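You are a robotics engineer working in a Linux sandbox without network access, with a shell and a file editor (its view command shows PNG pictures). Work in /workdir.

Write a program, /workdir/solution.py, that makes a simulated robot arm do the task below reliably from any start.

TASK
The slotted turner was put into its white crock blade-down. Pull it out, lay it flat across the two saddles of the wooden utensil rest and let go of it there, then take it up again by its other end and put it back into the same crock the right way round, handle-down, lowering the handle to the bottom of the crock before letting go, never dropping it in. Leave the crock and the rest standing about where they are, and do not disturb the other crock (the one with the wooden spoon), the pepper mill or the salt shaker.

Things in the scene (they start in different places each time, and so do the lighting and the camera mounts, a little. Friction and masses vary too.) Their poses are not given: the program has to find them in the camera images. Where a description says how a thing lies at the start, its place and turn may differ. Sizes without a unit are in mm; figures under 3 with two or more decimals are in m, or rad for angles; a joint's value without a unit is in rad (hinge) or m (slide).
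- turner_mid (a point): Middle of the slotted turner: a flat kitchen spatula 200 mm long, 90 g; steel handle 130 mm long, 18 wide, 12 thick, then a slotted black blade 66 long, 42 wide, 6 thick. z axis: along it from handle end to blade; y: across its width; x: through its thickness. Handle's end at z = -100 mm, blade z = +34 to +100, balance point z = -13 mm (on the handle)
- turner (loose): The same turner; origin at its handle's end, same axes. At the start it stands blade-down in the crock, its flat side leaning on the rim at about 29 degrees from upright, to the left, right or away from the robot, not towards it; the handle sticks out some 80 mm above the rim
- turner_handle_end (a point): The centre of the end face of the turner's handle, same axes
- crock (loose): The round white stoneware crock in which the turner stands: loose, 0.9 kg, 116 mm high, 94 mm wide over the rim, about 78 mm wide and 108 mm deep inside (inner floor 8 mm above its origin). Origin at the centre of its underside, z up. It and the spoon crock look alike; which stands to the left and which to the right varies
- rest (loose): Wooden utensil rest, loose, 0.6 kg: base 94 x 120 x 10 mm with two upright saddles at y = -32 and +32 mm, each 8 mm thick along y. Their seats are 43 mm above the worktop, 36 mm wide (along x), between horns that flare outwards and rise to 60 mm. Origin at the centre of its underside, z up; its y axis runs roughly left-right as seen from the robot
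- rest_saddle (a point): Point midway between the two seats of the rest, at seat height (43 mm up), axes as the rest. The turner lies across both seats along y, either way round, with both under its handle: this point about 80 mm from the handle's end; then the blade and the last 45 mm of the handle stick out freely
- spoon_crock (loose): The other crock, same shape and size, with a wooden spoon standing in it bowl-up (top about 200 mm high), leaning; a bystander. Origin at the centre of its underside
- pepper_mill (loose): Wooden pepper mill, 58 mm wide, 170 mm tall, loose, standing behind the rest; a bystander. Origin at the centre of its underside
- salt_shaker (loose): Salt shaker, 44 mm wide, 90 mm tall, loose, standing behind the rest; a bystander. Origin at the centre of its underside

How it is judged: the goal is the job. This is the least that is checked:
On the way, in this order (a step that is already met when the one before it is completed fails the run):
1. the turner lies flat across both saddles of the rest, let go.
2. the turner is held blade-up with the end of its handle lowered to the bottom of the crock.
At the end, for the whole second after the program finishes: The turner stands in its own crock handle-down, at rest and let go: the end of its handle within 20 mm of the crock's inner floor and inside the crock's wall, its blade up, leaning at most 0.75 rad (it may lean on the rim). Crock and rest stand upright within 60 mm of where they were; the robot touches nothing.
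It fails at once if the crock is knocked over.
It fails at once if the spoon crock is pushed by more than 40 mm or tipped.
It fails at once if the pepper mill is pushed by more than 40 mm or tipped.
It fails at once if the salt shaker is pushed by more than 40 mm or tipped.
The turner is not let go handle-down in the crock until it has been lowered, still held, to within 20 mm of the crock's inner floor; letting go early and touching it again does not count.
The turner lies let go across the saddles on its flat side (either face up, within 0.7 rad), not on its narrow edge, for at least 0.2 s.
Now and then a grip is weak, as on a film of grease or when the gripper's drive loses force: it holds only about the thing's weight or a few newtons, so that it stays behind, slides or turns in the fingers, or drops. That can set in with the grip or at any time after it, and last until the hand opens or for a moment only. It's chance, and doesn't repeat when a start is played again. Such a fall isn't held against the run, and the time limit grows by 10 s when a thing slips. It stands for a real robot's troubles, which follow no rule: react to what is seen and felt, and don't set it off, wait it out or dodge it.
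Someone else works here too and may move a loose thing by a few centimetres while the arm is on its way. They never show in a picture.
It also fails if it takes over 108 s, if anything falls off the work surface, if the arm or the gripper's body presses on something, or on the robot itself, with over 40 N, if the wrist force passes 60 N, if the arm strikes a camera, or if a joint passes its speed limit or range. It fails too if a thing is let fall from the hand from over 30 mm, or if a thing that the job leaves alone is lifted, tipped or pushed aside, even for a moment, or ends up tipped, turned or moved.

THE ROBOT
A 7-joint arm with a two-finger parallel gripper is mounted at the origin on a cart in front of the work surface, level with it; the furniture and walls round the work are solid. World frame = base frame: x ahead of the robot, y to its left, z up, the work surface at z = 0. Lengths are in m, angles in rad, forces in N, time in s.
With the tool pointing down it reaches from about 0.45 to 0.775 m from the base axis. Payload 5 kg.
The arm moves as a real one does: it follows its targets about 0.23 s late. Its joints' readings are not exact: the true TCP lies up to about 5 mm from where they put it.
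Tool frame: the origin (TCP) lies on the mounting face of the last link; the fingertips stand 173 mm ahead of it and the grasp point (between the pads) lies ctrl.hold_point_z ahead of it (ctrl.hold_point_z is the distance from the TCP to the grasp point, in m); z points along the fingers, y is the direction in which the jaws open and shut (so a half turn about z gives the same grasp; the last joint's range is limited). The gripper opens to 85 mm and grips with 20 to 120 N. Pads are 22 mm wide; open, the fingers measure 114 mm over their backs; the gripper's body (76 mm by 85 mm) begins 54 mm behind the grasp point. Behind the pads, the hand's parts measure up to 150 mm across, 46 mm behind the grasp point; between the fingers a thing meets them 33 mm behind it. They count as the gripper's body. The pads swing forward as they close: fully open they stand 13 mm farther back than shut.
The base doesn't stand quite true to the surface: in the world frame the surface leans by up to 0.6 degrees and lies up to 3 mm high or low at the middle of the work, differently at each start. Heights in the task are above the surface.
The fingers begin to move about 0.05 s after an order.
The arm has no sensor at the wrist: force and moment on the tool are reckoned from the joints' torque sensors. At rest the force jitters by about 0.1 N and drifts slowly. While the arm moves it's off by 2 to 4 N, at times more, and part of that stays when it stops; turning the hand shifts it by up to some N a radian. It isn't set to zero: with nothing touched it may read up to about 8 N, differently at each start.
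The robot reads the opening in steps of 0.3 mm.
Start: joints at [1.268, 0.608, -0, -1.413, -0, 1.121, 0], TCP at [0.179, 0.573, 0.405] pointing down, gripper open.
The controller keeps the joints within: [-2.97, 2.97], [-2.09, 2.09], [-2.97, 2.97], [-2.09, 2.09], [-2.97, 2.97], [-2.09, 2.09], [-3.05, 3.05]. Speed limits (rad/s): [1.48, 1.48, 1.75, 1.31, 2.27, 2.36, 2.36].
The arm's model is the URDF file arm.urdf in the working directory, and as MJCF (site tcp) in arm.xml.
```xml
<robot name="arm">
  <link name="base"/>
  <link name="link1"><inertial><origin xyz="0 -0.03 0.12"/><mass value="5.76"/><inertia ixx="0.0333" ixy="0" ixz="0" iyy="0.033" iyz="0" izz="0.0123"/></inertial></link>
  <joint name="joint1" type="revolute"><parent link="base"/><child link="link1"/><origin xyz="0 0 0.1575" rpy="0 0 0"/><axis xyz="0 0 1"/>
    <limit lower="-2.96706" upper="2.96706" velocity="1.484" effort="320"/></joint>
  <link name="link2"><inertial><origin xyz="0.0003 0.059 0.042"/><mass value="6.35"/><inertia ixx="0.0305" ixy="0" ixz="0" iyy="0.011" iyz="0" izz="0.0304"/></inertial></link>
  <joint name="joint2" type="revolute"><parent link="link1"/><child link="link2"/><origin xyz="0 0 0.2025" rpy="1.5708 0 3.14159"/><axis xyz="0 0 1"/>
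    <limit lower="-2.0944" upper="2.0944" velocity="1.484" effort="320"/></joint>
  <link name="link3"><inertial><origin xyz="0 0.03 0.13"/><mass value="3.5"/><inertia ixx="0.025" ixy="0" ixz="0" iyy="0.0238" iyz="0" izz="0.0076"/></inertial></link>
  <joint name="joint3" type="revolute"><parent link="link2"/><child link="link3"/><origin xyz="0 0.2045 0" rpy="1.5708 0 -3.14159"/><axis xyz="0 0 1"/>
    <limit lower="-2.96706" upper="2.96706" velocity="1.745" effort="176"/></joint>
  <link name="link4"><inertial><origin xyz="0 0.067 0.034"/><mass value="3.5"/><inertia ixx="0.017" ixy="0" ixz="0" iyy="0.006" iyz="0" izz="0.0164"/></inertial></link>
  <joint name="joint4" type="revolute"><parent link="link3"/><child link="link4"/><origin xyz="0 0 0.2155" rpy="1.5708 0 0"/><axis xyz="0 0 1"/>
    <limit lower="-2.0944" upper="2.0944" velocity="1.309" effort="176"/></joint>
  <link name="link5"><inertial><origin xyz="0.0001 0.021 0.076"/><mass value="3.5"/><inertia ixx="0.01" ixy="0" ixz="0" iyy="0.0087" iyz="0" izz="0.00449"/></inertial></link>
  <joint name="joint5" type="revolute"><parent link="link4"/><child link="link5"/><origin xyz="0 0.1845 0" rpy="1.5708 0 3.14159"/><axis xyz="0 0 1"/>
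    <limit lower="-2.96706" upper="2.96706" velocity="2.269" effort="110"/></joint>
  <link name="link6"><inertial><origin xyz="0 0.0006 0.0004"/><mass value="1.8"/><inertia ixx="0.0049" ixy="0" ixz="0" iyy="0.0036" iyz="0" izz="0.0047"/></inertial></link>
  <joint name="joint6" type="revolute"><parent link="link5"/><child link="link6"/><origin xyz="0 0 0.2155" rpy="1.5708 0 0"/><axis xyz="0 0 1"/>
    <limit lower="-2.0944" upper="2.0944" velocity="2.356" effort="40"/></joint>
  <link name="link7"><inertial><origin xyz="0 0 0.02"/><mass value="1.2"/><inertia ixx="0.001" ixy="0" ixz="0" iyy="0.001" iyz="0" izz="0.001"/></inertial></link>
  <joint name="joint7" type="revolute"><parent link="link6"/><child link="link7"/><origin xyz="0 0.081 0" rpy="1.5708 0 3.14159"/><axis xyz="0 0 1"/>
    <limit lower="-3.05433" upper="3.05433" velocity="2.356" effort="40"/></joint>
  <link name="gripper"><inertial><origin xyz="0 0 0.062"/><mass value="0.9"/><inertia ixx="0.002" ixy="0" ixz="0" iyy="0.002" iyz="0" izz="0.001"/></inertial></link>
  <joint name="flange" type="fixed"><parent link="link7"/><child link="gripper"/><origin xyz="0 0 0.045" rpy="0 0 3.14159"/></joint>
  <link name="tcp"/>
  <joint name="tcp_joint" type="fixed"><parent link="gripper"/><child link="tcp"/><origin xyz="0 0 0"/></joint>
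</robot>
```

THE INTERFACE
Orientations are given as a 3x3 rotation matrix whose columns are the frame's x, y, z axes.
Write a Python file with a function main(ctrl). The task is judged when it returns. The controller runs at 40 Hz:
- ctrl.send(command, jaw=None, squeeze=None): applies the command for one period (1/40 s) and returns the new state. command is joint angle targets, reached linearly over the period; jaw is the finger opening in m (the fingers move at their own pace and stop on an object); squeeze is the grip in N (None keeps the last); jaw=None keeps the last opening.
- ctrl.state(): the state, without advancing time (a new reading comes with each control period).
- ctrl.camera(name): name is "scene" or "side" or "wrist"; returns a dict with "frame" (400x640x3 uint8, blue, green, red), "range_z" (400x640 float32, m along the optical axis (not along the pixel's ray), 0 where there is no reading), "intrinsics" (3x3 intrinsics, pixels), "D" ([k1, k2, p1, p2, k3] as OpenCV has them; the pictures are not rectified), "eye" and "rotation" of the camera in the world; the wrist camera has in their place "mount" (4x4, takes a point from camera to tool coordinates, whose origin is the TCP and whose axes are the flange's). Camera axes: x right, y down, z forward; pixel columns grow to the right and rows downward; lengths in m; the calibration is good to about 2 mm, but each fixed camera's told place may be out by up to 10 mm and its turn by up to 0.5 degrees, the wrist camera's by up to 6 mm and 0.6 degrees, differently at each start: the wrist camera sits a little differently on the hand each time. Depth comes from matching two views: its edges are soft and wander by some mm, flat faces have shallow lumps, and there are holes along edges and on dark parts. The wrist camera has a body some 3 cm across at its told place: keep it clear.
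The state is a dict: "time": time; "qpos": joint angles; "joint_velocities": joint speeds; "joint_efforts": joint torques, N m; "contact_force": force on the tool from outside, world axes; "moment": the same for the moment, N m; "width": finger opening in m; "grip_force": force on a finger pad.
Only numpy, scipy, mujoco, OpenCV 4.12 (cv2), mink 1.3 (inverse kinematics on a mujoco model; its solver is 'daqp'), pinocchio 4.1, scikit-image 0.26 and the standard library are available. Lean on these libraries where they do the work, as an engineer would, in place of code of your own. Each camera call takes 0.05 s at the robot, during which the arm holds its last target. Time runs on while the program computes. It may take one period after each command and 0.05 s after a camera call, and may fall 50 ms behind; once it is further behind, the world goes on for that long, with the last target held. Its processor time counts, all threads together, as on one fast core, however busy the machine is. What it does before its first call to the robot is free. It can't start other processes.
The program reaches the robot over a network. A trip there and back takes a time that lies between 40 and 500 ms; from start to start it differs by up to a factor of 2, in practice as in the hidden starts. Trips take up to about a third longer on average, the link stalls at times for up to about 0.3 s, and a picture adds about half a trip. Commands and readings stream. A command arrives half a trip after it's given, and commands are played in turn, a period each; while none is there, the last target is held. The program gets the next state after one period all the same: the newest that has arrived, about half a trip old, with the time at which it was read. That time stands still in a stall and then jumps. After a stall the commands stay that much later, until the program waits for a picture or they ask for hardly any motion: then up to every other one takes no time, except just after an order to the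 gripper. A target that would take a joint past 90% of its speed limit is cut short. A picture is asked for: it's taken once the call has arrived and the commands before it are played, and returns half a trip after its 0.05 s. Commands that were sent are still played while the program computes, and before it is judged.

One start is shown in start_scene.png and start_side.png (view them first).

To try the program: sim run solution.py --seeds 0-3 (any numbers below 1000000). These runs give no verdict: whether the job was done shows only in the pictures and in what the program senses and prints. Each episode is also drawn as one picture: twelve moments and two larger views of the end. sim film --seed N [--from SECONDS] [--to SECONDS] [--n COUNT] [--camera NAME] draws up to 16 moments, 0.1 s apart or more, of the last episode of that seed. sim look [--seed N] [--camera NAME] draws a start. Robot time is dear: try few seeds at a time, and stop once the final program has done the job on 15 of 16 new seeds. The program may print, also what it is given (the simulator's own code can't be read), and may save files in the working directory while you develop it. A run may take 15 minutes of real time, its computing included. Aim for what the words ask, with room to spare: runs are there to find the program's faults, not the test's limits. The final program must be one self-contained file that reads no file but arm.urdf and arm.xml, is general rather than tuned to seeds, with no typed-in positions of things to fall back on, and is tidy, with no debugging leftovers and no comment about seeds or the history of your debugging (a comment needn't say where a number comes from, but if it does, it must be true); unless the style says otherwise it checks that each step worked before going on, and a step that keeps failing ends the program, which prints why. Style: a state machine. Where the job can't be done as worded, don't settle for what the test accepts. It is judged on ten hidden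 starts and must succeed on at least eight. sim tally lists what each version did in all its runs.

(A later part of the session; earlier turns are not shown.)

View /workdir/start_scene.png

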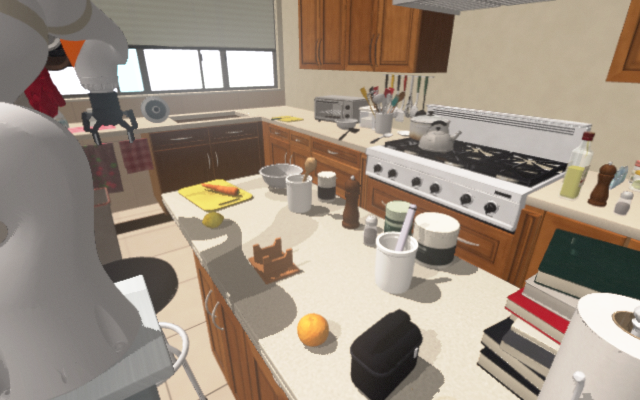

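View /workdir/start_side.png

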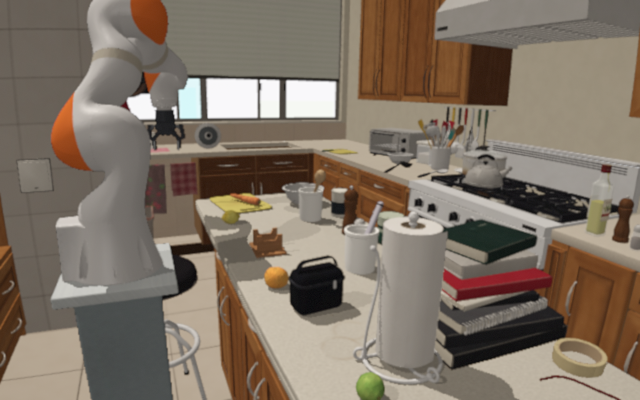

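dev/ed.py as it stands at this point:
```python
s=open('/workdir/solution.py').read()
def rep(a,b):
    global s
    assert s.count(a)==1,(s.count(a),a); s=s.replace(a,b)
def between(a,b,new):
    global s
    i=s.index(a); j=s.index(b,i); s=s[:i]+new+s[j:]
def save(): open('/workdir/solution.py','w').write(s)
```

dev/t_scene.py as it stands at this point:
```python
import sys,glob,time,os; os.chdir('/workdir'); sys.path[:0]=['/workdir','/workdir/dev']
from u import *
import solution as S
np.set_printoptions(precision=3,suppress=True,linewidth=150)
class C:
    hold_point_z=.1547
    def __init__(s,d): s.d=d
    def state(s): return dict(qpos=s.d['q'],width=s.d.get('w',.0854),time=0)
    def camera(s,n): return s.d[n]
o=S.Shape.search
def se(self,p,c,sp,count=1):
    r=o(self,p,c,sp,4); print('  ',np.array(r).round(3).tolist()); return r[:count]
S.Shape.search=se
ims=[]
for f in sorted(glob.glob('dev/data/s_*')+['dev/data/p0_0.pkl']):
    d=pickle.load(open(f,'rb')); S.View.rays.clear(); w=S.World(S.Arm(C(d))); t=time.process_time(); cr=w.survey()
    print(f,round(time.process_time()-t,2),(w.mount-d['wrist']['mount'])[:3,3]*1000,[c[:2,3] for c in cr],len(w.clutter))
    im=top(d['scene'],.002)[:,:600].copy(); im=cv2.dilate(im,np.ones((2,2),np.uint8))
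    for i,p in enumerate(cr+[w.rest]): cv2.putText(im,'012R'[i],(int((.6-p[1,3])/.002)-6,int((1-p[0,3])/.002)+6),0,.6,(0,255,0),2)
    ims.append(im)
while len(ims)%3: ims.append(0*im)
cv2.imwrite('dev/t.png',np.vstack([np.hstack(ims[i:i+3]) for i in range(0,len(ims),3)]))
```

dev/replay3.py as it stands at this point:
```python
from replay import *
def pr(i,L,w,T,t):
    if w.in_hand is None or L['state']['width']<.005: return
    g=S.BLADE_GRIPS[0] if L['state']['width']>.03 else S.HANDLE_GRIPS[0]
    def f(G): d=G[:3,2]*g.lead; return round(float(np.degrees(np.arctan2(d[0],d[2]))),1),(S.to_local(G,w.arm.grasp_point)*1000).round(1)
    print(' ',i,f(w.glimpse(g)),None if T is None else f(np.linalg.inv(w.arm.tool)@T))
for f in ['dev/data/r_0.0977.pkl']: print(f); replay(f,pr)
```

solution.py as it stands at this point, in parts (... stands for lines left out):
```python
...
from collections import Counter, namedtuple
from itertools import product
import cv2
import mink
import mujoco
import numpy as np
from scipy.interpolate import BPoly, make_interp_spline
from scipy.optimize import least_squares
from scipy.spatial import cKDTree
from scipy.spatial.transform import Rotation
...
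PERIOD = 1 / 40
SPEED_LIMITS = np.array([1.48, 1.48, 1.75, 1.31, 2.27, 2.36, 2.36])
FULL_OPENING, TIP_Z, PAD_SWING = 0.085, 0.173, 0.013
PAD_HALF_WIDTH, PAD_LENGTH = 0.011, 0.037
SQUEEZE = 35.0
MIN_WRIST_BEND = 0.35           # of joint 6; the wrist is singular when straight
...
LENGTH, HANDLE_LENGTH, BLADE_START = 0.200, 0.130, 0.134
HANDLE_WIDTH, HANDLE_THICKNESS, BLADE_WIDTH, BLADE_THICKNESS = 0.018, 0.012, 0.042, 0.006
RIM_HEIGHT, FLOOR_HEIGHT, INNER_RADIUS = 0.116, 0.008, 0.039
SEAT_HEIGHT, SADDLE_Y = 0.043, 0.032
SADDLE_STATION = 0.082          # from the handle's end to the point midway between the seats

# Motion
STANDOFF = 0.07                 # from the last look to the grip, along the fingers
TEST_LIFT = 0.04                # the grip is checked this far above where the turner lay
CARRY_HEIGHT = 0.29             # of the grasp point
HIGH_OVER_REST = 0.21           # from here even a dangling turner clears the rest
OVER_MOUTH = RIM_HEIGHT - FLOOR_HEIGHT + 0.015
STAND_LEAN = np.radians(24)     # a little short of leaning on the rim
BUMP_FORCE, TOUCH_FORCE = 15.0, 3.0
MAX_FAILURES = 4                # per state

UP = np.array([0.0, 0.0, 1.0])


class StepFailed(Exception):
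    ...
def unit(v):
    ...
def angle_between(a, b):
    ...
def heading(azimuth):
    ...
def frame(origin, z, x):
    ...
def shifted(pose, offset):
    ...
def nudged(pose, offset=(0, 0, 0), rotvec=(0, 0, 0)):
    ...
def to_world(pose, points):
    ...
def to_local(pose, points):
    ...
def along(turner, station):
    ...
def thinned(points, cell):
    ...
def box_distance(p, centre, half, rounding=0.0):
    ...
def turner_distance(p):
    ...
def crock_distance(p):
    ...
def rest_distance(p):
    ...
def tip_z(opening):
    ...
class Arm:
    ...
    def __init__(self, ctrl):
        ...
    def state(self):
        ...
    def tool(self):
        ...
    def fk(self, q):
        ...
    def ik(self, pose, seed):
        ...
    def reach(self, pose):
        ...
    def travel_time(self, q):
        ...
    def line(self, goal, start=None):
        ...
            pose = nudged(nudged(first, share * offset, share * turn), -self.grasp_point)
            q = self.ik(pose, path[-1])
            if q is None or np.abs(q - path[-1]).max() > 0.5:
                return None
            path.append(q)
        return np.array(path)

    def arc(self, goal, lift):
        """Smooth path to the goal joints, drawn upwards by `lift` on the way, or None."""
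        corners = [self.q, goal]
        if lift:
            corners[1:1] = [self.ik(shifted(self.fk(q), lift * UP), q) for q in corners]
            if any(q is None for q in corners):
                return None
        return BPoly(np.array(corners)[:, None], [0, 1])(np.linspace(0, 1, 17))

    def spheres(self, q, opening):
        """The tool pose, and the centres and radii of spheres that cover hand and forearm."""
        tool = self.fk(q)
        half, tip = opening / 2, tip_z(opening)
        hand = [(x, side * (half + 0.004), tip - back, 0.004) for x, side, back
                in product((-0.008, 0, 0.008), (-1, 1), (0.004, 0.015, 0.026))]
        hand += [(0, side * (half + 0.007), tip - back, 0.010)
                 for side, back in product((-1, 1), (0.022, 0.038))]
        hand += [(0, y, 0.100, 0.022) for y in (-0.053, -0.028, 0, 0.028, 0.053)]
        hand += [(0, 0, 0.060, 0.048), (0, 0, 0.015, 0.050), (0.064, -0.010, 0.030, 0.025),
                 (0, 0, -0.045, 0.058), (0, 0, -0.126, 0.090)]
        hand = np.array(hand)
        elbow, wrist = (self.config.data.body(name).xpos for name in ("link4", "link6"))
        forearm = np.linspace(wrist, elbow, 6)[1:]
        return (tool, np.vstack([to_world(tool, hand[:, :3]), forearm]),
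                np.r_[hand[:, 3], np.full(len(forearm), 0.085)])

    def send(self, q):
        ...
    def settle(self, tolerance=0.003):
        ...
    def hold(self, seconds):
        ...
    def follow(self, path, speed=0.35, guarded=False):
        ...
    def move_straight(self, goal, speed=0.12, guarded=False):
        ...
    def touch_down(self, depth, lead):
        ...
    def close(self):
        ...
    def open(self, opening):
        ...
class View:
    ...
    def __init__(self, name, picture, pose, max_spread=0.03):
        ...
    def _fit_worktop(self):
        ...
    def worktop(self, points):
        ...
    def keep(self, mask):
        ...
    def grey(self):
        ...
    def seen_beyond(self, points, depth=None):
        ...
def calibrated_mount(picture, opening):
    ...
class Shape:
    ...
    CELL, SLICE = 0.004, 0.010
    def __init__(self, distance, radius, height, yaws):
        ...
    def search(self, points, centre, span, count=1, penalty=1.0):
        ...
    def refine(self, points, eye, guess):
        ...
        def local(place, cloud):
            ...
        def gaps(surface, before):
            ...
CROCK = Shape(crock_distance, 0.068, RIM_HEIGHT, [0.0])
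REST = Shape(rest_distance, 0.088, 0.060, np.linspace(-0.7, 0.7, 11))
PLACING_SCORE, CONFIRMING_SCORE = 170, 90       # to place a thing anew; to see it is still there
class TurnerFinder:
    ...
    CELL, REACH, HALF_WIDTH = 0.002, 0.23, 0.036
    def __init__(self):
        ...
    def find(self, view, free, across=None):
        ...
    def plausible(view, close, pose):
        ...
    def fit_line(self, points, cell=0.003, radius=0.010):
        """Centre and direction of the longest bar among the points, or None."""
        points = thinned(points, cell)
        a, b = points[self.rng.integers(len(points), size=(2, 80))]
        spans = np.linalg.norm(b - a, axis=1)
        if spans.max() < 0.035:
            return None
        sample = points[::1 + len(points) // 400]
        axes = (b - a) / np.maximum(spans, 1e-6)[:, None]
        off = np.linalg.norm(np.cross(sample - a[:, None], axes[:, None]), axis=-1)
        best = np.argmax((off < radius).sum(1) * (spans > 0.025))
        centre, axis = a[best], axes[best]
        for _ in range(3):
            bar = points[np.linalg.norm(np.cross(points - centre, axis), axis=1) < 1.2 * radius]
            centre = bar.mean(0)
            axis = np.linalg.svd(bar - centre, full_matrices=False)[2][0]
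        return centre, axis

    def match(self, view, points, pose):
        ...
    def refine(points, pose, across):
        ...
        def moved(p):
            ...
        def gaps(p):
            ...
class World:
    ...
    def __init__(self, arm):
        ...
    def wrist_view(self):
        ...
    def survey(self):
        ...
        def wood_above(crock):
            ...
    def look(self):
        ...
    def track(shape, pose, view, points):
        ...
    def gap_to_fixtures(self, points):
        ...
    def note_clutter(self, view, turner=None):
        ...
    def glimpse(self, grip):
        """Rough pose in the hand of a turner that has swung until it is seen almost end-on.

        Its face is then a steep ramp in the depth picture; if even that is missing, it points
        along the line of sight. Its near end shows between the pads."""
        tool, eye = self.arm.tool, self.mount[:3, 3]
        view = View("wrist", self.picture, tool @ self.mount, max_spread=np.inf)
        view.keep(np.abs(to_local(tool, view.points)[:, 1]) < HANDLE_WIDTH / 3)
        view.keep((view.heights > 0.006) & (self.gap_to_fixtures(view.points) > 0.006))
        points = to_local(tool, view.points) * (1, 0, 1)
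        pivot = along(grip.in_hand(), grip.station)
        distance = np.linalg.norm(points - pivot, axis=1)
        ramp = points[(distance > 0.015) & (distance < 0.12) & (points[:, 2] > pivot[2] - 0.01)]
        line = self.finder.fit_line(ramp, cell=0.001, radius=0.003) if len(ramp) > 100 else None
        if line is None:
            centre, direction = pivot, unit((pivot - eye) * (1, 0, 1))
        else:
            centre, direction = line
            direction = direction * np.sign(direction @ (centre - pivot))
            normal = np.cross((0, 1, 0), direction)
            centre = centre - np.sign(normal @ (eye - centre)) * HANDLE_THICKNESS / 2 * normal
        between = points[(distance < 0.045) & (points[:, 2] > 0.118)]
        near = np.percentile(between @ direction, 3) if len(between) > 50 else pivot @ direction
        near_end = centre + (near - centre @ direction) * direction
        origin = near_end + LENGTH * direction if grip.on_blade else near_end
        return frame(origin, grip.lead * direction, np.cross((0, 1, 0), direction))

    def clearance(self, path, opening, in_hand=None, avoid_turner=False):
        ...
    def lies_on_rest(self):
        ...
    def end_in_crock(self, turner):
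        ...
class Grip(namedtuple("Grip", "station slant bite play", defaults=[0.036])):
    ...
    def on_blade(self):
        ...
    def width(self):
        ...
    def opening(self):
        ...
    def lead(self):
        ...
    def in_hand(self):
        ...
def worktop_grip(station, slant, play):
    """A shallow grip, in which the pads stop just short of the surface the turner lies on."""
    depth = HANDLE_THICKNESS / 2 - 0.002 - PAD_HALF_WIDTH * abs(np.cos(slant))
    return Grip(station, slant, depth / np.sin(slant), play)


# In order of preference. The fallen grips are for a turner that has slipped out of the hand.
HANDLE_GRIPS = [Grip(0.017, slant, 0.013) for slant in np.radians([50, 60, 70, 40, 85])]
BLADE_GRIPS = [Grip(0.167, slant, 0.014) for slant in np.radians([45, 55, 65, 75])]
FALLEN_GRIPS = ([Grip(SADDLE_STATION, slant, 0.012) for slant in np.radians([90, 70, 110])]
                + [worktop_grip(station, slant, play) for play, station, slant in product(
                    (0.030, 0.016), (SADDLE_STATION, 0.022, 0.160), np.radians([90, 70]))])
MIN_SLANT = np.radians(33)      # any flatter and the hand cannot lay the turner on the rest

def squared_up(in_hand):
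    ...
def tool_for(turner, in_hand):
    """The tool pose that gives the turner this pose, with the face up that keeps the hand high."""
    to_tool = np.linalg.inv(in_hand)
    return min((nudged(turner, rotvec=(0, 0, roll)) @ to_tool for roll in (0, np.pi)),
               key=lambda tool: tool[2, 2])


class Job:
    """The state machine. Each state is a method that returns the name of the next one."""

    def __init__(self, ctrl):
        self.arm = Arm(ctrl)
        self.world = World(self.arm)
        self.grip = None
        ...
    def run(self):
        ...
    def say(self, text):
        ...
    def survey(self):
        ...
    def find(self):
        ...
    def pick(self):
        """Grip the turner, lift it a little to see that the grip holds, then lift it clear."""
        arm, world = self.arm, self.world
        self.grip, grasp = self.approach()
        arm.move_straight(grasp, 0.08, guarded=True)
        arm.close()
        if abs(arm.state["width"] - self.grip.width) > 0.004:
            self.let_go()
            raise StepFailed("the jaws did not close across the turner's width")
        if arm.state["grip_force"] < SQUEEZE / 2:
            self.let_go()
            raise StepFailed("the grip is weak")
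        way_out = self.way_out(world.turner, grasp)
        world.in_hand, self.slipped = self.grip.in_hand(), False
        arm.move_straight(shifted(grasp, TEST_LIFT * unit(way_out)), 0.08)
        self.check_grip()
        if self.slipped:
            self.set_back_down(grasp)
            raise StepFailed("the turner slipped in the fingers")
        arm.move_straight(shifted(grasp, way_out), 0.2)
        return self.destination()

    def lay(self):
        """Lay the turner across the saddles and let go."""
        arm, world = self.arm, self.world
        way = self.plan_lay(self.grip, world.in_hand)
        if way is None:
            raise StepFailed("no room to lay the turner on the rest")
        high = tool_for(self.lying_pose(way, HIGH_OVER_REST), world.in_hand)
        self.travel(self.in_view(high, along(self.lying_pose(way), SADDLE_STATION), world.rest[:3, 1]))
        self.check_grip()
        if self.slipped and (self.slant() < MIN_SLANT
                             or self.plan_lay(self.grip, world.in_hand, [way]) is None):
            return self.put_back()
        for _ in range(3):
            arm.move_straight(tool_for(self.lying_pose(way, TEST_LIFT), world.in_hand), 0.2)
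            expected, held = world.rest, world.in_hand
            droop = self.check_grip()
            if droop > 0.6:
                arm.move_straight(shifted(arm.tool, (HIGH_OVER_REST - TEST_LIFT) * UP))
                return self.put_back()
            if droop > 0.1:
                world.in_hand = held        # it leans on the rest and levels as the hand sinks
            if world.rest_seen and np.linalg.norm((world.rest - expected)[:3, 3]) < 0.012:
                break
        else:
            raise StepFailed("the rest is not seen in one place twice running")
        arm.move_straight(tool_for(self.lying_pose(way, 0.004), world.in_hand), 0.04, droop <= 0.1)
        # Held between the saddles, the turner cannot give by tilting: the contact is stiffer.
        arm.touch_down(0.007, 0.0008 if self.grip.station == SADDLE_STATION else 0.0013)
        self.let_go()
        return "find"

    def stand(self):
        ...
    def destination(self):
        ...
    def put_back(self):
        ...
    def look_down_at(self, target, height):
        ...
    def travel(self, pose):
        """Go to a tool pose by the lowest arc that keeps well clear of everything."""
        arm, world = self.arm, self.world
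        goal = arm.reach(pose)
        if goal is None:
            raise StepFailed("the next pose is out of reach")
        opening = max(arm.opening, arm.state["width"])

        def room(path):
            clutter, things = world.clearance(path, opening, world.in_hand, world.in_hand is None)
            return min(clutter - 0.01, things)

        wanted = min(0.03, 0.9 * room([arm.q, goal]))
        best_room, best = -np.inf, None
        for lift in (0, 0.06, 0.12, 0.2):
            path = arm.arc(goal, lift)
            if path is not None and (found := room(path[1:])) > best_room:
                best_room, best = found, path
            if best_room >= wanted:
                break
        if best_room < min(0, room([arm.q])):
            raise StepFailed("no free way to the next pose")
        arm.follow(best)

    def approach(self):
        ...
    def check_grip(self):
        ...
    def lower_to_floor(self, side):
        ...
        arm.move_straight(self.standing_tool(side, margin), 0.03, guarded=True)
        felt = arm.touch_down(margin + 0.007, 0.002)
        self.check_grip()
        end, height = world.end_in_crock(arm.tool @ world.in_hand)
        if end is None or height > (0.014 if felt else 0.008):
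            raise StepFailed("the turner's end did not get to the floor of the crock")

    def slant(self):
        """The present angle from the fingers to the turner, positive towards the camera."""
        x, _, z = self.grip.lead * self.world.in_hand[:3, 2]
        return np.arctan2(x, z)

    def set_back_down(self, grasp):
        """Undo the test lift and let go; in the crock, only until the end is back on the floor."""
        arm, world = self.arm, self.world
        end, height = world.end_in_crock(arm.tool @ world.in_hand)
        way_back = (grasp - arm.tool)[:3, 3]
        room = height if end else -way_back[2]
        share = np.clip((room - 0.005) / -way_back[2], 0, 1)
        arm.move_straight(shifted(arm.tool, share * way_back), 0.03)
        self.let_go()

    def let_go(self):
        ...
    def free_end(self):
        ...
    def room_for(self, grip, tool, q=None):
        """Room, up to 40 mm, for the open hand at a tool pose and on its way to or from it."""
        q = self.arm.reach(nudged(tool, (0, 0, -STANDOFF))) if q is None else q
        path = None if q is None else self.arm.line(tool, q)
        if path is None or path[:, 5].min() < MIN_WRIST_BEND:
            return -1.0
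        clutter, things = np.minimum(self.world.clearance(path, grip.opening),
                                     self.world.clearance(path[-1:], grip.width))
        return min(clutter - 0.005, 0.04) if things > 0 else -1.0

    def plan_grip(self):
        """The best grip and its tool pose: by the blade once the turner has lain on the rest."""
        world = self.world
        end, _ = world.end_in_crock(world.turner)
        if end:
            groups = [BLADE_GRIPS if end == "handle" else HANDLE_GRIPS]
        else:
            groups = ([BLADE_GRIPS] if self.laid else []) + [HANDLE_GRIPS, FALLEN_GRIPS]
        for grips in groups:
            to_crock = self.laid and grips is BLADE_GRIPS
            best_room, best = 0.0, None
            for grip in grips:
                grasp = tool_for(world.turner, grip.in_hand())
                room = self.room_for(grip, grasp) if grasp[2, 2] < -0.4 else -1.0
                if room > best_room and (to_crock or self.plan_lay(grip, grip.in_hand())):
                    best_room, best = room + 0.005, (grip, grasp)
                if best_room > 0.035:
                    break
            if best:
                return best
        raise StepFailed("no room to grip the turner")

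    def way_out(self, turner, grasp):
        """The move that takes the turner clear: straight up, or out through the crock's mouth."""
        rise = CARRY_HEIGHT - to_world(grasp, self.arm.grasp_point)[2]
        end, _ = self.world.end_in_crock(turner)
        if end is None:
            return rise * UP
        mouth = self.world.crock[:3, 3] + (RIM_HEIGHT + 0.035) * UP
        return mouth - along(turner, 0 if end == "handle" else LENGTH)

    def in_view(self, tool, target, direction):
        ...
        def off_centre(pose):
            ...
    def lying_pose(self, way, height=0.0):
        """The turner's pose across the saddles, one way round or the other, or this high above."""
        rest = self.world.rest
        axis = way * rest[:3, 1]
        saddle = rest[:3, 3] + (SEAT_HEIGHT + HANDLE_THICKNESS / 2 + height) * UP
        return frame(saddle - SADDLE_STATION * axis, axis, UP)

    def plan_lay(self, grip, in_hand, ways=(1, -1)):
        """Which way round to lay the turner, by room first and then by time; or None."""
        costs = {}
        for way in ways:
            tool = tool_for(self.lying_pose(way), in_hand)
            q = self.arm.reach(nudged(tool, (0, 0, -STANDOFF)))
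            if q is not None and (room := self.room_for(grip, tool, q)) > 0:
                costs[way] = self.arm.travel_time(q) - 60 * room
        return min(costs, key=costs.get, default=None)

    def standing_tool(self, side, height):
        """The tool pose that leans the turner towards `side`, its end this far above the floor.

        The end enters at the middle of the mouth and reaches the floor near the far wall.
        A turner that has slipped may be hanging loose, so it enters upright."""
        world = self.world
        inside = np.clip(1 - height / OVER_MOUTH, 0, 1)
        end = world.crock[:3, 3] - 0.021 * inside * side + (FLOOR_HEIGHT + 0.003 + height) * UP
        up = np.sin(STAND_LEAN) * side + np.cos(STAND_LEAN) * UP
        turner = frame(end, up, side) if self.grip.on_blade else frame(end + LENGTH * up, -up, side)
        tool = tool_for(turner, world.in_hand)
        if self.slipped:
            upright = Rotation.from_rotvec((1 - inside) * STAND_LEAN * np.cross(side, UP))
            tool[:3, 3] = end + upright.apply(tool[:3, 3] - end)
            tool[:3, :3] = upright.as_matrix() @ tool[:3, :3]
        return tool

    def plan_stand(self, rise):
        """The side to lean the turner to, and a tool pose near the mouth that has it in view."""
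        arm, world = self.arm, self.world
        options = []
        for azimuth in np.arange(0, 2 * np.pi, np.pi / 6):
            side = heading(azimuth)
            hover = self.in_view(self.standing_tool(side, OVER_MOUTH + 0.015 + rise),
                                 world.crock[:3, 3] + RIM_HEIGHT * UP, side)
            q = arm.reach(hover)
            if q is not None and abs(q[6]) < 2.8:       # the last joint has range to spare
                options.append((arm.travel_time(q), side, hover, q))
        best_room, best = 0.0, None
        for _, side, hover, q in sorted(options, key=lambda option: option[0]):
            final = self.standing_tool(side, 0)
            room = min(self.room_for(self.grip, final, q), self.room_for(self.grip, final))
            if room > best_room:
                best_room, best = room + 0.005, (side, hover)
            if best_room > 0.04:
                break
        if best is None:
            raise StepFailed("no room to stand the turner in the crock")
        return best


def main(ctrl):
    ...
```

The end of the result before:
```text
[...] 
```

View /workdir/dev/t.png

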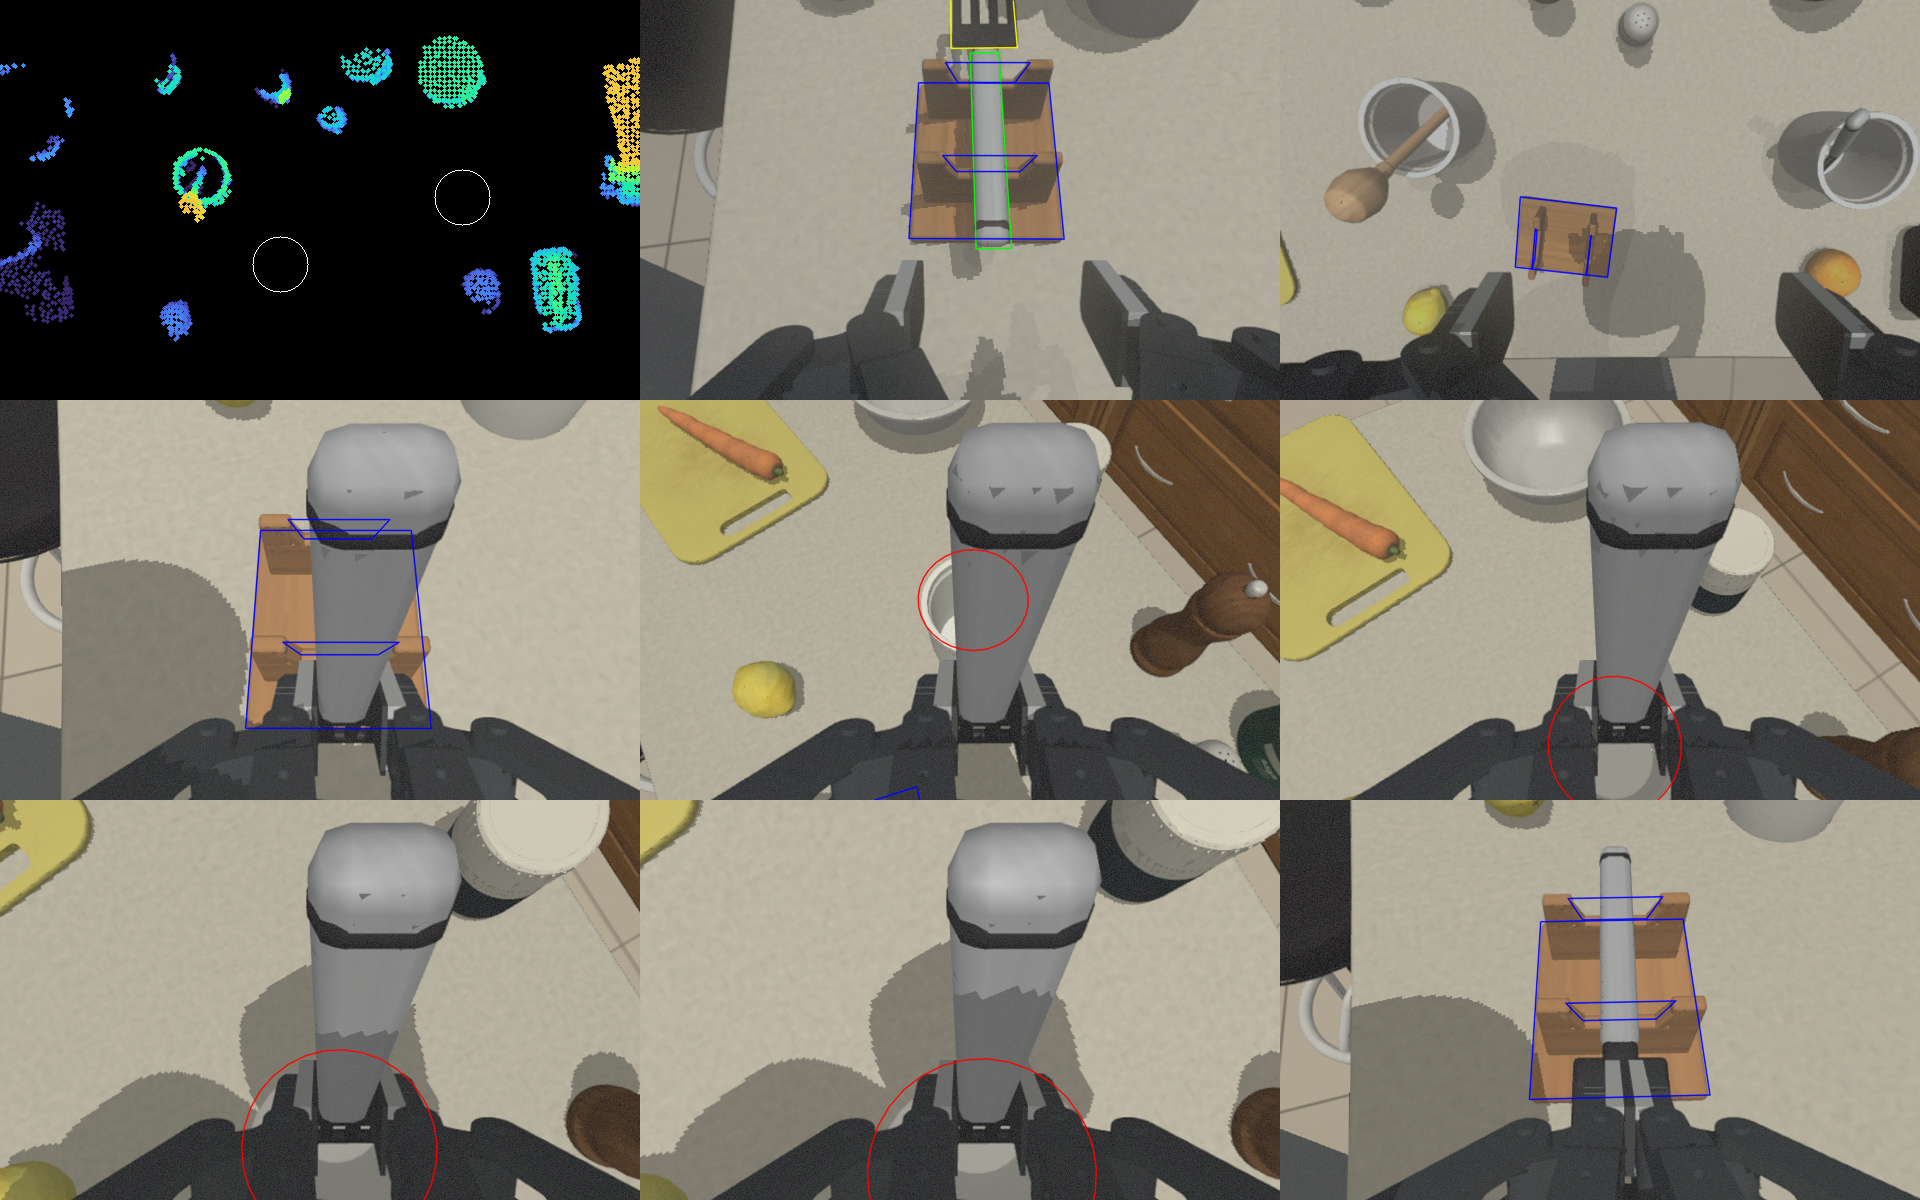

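```bash
cd /workdir; python - <<'E'
import sys; sys.path.insert(0,'dev')
from ed import *
rep("max_spread=np.inf","max_spread=10")
rep("        between = points[(distance < 0.045) & (points[:, 2] > 0.118)]\n",
'''        off_axis = np.linalg.norm(np.cross(points - centre, direction), axis=1)
        between = points[(off_axis < 0.009) & ((points[:, 2] > 0.118) | (points[:, 0] > 0.025))]
''')
rep("near = np.percentile(between @ direction, 3)","near = np.percentile(between @ direction, 2)")
between("    def arc(self","    def spheres",'''    def arc(self, goal, lift, pull, weight):
        """Smooth path to the goal joints, or None. It is drawn towards poses `lift` above its ends
        and `pull` nearer to the base, the more closely the greater the `weight`."""
        corners = [self.q, goal]
        if weight:
            vias = []
            for q in corners:
                pose = self.fk(q)
                vias.append(self.ik(shifted(pose, lift * UP - pull * unit(pose[:3, 3] * (1, 1, 0))), q))
            if any(q is None for q in vias):
                return None
            corners[1:1] = np.repeat(vias, weight, axis=0)
        return BPoly(np.array(corners)[:, None], [0, 1])(np.linspace(0, 1, 21 + 8 * weight))

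''')
rep("            return min(clutter - 0.01, things)\n","            return min(clutter - CLUTTER_MARGIN, things)\n")
rep('''        for lift in (0, 0.06, 0.12, 0.2):
            path = arm.arc(goal, lift)
''','''        for shape in ARCS:
            path = arm.arc(goal, *shape)
''')
rep("min(clutter - 0.005, 0.04)","min(clutter - CLUTTER_MARGIN, 0.04)")
rep("BUMP_FORCE, TOUCH","""CLUTTER_MARGIN, AMPLE_ROOM = 0.008, 0.03
ARCS = [(0, 0, 0), (0.06, 0, 1), (0.12, 0, 1), (0.08, 0.06, 1), (0.2, 0, 1),
        *product((0.08, 0.16, 0.03), (0, 0.07), (3,))]
BUMP_FORCE, TOUCH""")
rep("wanted = min(0.03, 0.9","wanted = min(AMPLE_ROOM, 0.9")
rep("np.radians([50, 60, 70, 40, 85])","np.radians([50, 60, 70, 40, 80, 90, 100])")
between("        for grips in groups:","    def way_out",'''        for grips in groups:
            to_crock = self.laid and grips is BLADE_GRIPS
            regrip_rooms = None if to_crock else self.regrip_rooms()

            def option(grip):
                grasp = tool_for(world.turner, grip.in_hand())
                room = self.room_for(grip, grasp) if grasp[2, 2] < -0.25 else -1.0
                if room > 0 and not to_crock:
                    room = min(room, self.plan_lay(grip, grip.in_hand(), regrip_rooms)[0])
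                return room, (grip, grasp)

            if best := roomiest(map(option, grips))[1]:
                return best
        raise StepFailed("no room to grip the turner")

''')
between("    def plan_lay(self","    def standing_tool",'''    def regrip_rooms(self):
        """For each way round, the room there would be to take the laid turner by its blade."""
        return {way: roomiest((self.room_for(grip, tool_for(self.lying_pose(way), grip.in_hand())),
                               grip) for grip in BLADE_GRIPS)[0] for way in (1, -1)}

    def plan_lay(self, grip, in_hand, regrip_rooms):
        """The room to lay the turner and take it up again, and the way round that gives it."""
        options = []
        for way, regrip_room in regrip_rooms.items():
            tool = tool_for(self.lying_pose(way), in_hand)
            q = self.arm.reach(nudged(tool, (0, 0, -STANDOFF)))
            if q is not None:
                room = min(self.room_for(grip, tool, q), regrip_room)
                options.append((self.arm.travel_time(q), room, way))
        return roomiest(option[1:] for option in sorted(options))

''')
rep("        way = self.plan_lay(self.grip, world.in_hand)\n","        _, way = self.plan_lay(self.grip, world.in_hand, self.regrip_rooms())\n")
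between("        best_room, best = 0.0, None\n        for _, side, hover, q in sorted","        if best is None:\n            raise StepFailed(\"no room to stand",'''
        def option(_, side, hover, q):
            final = self.standing_tool(side, 0)
            return (min(self.room_for(self.grip, final, q), self.room_for(self.grip, final)),
                    (side, hover))

        _, best = roomiest(option(*o) for o in sorted(options, key=lambda o: o[0]))
''')
rep("class Job:",'''def roomiest(options):
    """Of (room, choice) pairs in order of preference, the first with ample room or else the one
    with clearly the most; (0, None) if none has any."""
    best = 0.0, None
    for room, choice in options:
        if room > best[0] + (0 if best[1] is None else 0.004):
            best = room, choice
        if best[0] >= AMPLE_ROOM:
            break
    return best


class Job:''')
between("        if self.slipped and (self.slant() < MIN_SLANT","        for _ in range(3):\n            arm.move_straight(tool_for(self.lying_pose(way, TEST",'''        if not self.can_lay(way):
            return self.put_back()
        high = arm.tool
        arm.move_straight(tool_for(self.lying_pose(way, MIDWAY_OVER_REST), world.in_hand), 0.2)
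        self.check_grip()
        if not self.can_lay(way):
            arm.move_straight(shifted(arm.tool, (high - arm.tool)[2, 3] * UP))
            return self.put_back()
''')
between("    def slant(self):","    def set_back_down",'''    def can_lay(self, way):
        """Whether the turner, as it now sits in the fingers, can still be laid flat."""
        if not self.slipped:
            return True
        x, _, z = self.grip.lead * self.world.in_hand[:3, 2]
        tool = tool_for(self.lying_pose(way), self.world.in_hand)
        return np.arctan2(x, z) > MIN_SLANT and self.room_for(self.grip, tool) > 0

''')
rep("HIGH_OVER_REST = 0.21           # from here even a dangling turner clears the rest\n","HIGH_OVER_REST = 0.21           # from here even a dangling turner clears the rest\nMIDWAY_OVER_REST = 0.14         # from here on a drooping turner is caught by the far saddle\n")
rep('''        self.check_grip()
        arm.move_straight(self.standing_tool(side, margin), 0.03, guarded=True)
''','''        self.check_grip()
        if world.end_in_crock(arm.tool @ world.in_hand)[0] is None:
            raise StepFailed("the turner's end missed the crock's mouth")
        arm.move_straight(self.standing_tool(side, margin), 0.03, guarded=True)
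''')
save()
E
sed -i "s#'dev/data/r_0.0977.pkl'#'dev/data/r_0.0977.pkl','dev/data/r_0.1051.pkl'#" dev/replay3.py; python dev/replay3.py | head -26
cat > dev/mock.py <<'E'
"""Kinematic mock: true poses instead of pictures; finds planning failures over many layouts."""
import sys,os,io,contextlib,pickle,time; os.chdir('/workdir'); sys.path[:0]=['/workdir']
os.environ['OMP_NUM_THREADS']=os.environ['OPENBLAS_NUM_THREADS']='1'
import numpy as np, solution as S
from multiprocessing import Pool
np.set_printoptions(precision=3,suppress=True,linewidth=200)
def cyl(c,r,h):
    a,z=np.meshgrid(np.arange(0,6.28,.008/r),np.r_[np.arange(.01,h,.008),h]); return np.c_[c[0]+r*np.cos(a.ravel()),c[1]+r*np.sin(a.ravel()),z.ravel()]
def box(lo,hi):
    return np.stack(np.meshgrid(*[np.arange(a,b+.001,.012) for a,b in zip(lo,hi)]),-1).reshape(-1,3)
def layout(r):
    while True:
        rest=np.array([r.uniform(.42,.53),r.uniform(-.07,.07)]); s=r.choice([-1,1])
        cr=np.array([r.uniform(.55,.65),s*r.uniform(.17,.33)]); sp=np.array([r.uniform(.55,.65),-s*r.uniform(.17,.33)])
        mill=np.array([r.uniform(.66,.78),r.uniform(-.1,.1)]); salt=np.array([r.uniform(.65,.78),r.uniform(-.1,.1)])
        n=np.linalg.norm
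        if min(n(rest-cr),n(rest-sp))>.185 and n(mill-salt)>.08 and min(n(mill-cr),n(mill-sp),n(salt-cr),n(salt-sp))>.13 and min(cr[1],sp[1])>-.29: break
    u=S.heading(r.uniform(0,6.28)); ax=np.sin(.5)*u+np.cos(.5)*S.UP; foot=np.r_[sp,.01]-.03*u
    ball=r.normal(size=(300,3)); ball=ball/n(ball,axis=1)[:,None]*(.02,.02,.028)
    pts=[cyl(sp,.047,.116),foot+np.linspace(0,.17,30)[:,None]*ax,foot+.185*ax+ball,cyl(mill,.029,.17),cyl(salt,.022,.09),cyl((.79,-.23),.055,.11),cyl((.82,-.08),.04,.095),cyl((.81,.28),.033,.09),
         box((.37,-.43,.01),(.5,-.36,.125)),cyl((.39,-.27),.028,.06),cyl((.39,.27),.028,.05),cyl((.74,.47),.09,.07),box((.6,-.6,.01),(.85,-.48,.2))]
    az=r.choice([0,np.pi/2,-np.pi/2])+r.uniform(-.7,.7); u=S.heading(az); up=np.sin(.51)*u+np.cos(.51)*S.UP
    T=S.frame(np.r_[cr,.01]-.024*u+.2*up,-up,u)
    return S.frame((*rest,0),S.UP,S.heading(r.uniform(-.5,.5))),S.frame((*cr,0),S.UP,S.heading(0)),T,np.vstack(pts),sp
class Ctrl:
    hold_point_z=.1547
    def __init__(s): s.q=np.array([1.268,.608,0,-1.413,0,1.121,0]); s.t=0; s.w=.085; s.vmax=0; s.log=[]; s.job=None
    def state(s): return dict(time=s.t,qpos=s.q.copy(),width=s.w,grip_force=35,contact_force=np.zeros(3))
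    def send(s,q,jaw=None,squeeze=None):
        s.vmax=max(s.vmax,(abs(q-s.q)*40/S.SPEED_LIMITS).max()); s.q=q.copy(); s.t+=.025
        s.w=jaw if jaw>0 else s.job.grip.width; s.log.append((s.q,s.w)); return s.state()
def one(seed):
    r=np.random.default_rng(seed); rest,crock,T,pts,sp=layout(r); c=Ctrl(); j=c.job=S.Job(c); w=j.world; a=j.arm; true={'T':T,'drop':DROP and r.integers(2)+1}
    w.mount=pickle.load(open('dev/mount.pkl','rb')); w.clutter=pts; w.clutter_tree=S.cKDTree(pts)
    def survey(): w.rest=rest; return [crock,S.frame((*sp,0),S.UP,S.heading(0))]
    def look():
        c.t+=1.0; w.crock_seen=w.rest_seen=True
        if w.in_hand is not None: return a.tool@w.in_hand
        w.turner=true['T']; return w.turner
    w.survey=survey; w.look=look; ol=j.let_go; grips=[]
    def lg():
        true['T']=a.tool@w.in_hand; grips.append((round(j.grip.station*1000),round(np.degrees(j.grip.slant)))); ol()
    j.let_go=lg
    def td(depth,lead): a.send(a.ik(S.shifted(a.tool,-(depth-.003)*S.UP),a.q)); c.t+=2.5; return True
    a.touch_down=td
    if DROP:
        op=j.pick; n=[0]
        def pick():
            o=op(); n[0]+=1
            if n[0]==true['drop']:
                for _ in range(1000):
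                    p=rest[:3,3]+r.uniform(-.4,.9)*(crock-rest)[:3,3]+np.r_[r.normal(size=2)*.04,.006]; ax=S.heading(r.uniform(0,6.28)); F=S.frame(p-.087*ax,ax,S.UP)
                    line=S.along(F,np.linspace(0,.2,20)[:,None])
                    if w.gap_to_fixtures(line).min()>.012 and w.clutter_tree.query(line)[0].min()>.02: break
                true['T']=F; w.in_hand=None; w.turner=None; a.open(.06); grips.append(F[:2,3]+.087*ax[:2]); return 'find'
            return o
        j.pick=pick
    buf=io.StringIO(); t=time.process_time()
    with contextlib.redirect_stdout(buf): j.run()
    t=time.process_time()-t; out=buf.getvalue()
    cl=np.array([w.clearance([q],o) for q,o in c.log[::3]]).min(0)
    return seed,'done:' in out,[l[9:] for l in out.splitlines() if 'failed' in l],grips,cl,c.vmax,c.t,t,np.linalg.norm(sp-rest[:2,3])
DROP=len(sys.argv)>3
if __name__=='__main__':
    with Pool(4) as p: R=p.map(one,range(int(sys.argv[1]),int(sys.argv[2])))
    for x in R:
        if not x[1] or x[2] or x[4][0]<.012 or x[4][1]<-.001: print(x[0],x[1],set(x[2]),x[3],x[4],'%.3f'%x[8])
    print('ok',sum(x[1] for x in R),len(R),'clutter pct',np.percentile([x[4][0] for x in R],[0,2,5,10,25,50]),'v',max(x[5] for x in R),'t',np.percentile([x[6] for x in R],[50,100]),'cpu',np.percentile([x[7] for x in R],[50,100]))
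    from collections import Counter; print(Counter(g for x in R for g in x[3] if isinstance(g,tuple)))
E
python -c "
import pickle; pickle.dump(pickle.load(open('dev/data/p0_0.pkl','rb'))['wrist']['mount'],open('dev/mount.pkl','wb'))"; time python dev/mock.py 0 300
```

```text
dev/data/r_0.0977.pkl
  3 (49.7, array([3.5, 0. , 9.9])) (50.1, array([-3.8, -1.3, 13.5]))
  4 (-16.5, array([0.5, 0. , 7.9])) None
  5 (-16.4, array([0.6, 0. , 7.8])) None
  6 (-16.4, array([0.5, 0. , 7.9])) None
  7 (-16.2, array([0.6, 0. , 7.8])) None
  8 (-16.6, array([0.3, 0. , 7.9])) None
  9 (-17.9, array([0.5, 0. , 8.1])) None
  13 (49.5, array([ 3.3,  0. , 10.4])) (50.0, array([-3.5, -1. , 14.1]))
  14 (49.4, array([ 3.1,  0. , 10.6])) (50.1, array([ 3.7, -0.7, 14. ]))
  15 (49.4, array([ 3.3,  0. , 10.6])) (50.1, array([ 3.7, -0.4, 14.1]))
  18 (45.9, array([  4. ,   0. , 174.8])) (44.9, array([ -1.8,   1. , 170.8]))
  19 (45.9, array([  3.8,   0. , 174.8])) (44.7, array([ -1.5,   0.4, 171.8]))
  20 (45.9, array([  3.7,   0. , 174.7])) (44.8, array([ -1.6,   0.3, 171.4]))
  21 (45.8, array([  3.7,   0. , 174.6])) (44.8, array([ -1.6,   0.5, 171.9]))
  22 (46.3, array([  3.8,   0. , 174.8])) (45.0, array([ -1.5,   2.1, 170.9]))
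dev/data/r_0.1051.pkl
  3 (49.7, array([ 4.1,  0. , 11.5])) (50.1, array([-4.3, -1.6, 14.7]))
  4 (49.8, array([ 4.2,  0. , 11.5])) (50.2, array([ 4.6,  2.4, 15.1]))
  5 (-37.9, array([ -6.1,   0. , 104.1])) None
  6 (-37.6, array([ -5.7,   0. , 103.8])) None
  7 (-37.7, array([ -5.6,   0. , 103.9])) None
  8 (-37.5, array([ -5.5,   0. , 103.6])) None
  9 (-38.4, array([ -6.3,   0. , 104.3])) None
  12 (49.4, array([ 3.1,  0. , 10.6])) (50.1, array([-3.6, -2.5, 12.6]))
  13 (49.4, array([ 3.2,  0. , 10.7])) (49.9, array([-3.4, -1.6, 14. ]))
2 False {' pick failed: no straight way to the next pose', ' stand failed: no free way to the next pose'} [(17, 50)] [0.064 0.011] 0.287
14 False {' lay failed: no straight way to the next pose'} [] [0.116 0.039] 0.286
20 True set() [(17, 50), (167, 75)] [0.01  0.011] 0.250
24 False {' pick failed: no room to grip the turner'} [] [0.139 0.182] 0.190
30 False {' pick failed: no room to grip the turner'} [] [  inf 0.183] 0.188
51 False {' pick failed: no straight way to the next pose', ' stand failed: no free way to the next pose'} [(17, 60)] [0.094 0.012] 0.327
58 False {' lay failed: no straight way to the next pose'} [] [0.116 0.039] 0.293
71 False {' lay failed: no straight way to the next pose'} [] [  inf 0.039] 0.256
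80 True set() [(17, 50), (167, 45)] [0.005 0.011] 0.217
87 False {' pick failed: no room to grip the turner'} [] [0.139 0.183] 0.194
115 False {' lay failed: no straight way to the next pose'} [] [0.128 0.039] 0.318
145 False {' lay failed: no straight way to the next pose'} [] [0.095 0.039] 0.388
148 True {' pick failed: no straight way to the next pose'} [(17, 50), (167, 45)] [0.06  0.011] 0.330
160 False {' pick failed: no room to grip the turner'} [] [0.144 0.183] 0.363
162 False {' pick failed: no straight way to the next pose', ' stand failed: no free way to the next pose'} [(17, 60)] [0.044 0.012] 0.306
173 False {' pick failed: no room to grip the turner'} [] [  inf 0.182] 0.350
182 False {' pick failed: no room to grip the turner'} [] [  inf 0.183] 0.252
195 True {' pick failed: no straight way to the next pose'} [(17, 50), (167, 45)] [0.056 0.011] 0.377
206 True {' pick failed: no straight way to the next pose'} [(17, 60), (167, 45)] [0.077 0.012] 0.358
210 False {' lay failed: no straight way to the next pose'} [] [0.134 0.039] 0.317
211 True {' pick failed: no straight way to the next pose'} [(17, 50), (167, 45)] [0.043 0.011] 0.315
232 True {' pick failed: no straight way to the next pose'} [(17, 70), (167, 45)] [0.01  0.012] 0.250
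242 False {' pick failed: no room to grip the turner'} [] [  inf 0.182] 0.196
248 False {' pick failed: no room to grip the turner'} [] [0.154 0.182] 0.296
253 False {' lay failed: no straight way to the next pose'} [] [0.091 0.039] 0.342
256 False {' lay failed: no straight way to the next pose'} [] [0.107 0.039] 0.275
273 True {' pick failed: no straight way to the next pose'} [(17, 50), (167, 45)] [0.071 0.011] 0.288
280 True {' pick failed: no straight way to the next pose'} [(17, 50), (167, 45)] [0.1   0.008] 0.337
290 True {' pick failed: no straight way to the next pose'} [(17, 50), (167, 45)] [0.046 0.011] 0.286
294 False {' pick failed: no room to grip the turner'} [] [  inf 0.182] 0.198
299 False {' pick failed: no room to grip the turner'} [] [  inf 0.182] 0.218
ok 279 300 clutter pct [0.005 0.019 0.03  0.039 0.043 0.05 ] v 0.7880050272285051 t [42.675 48.125] cpu [0.136 0.269]
Counter({(17, 50): 224, (167, 45): 157, (167, 75): 47, (167, 55): 43, (167, 65): 32, (17, 80): 16, (17, 90): 14, (17, 70): 11, (17, 100): 11, (17, 60): 6})

real	0m15.457s
user	0m59.066s
sys	0m0.203s
```

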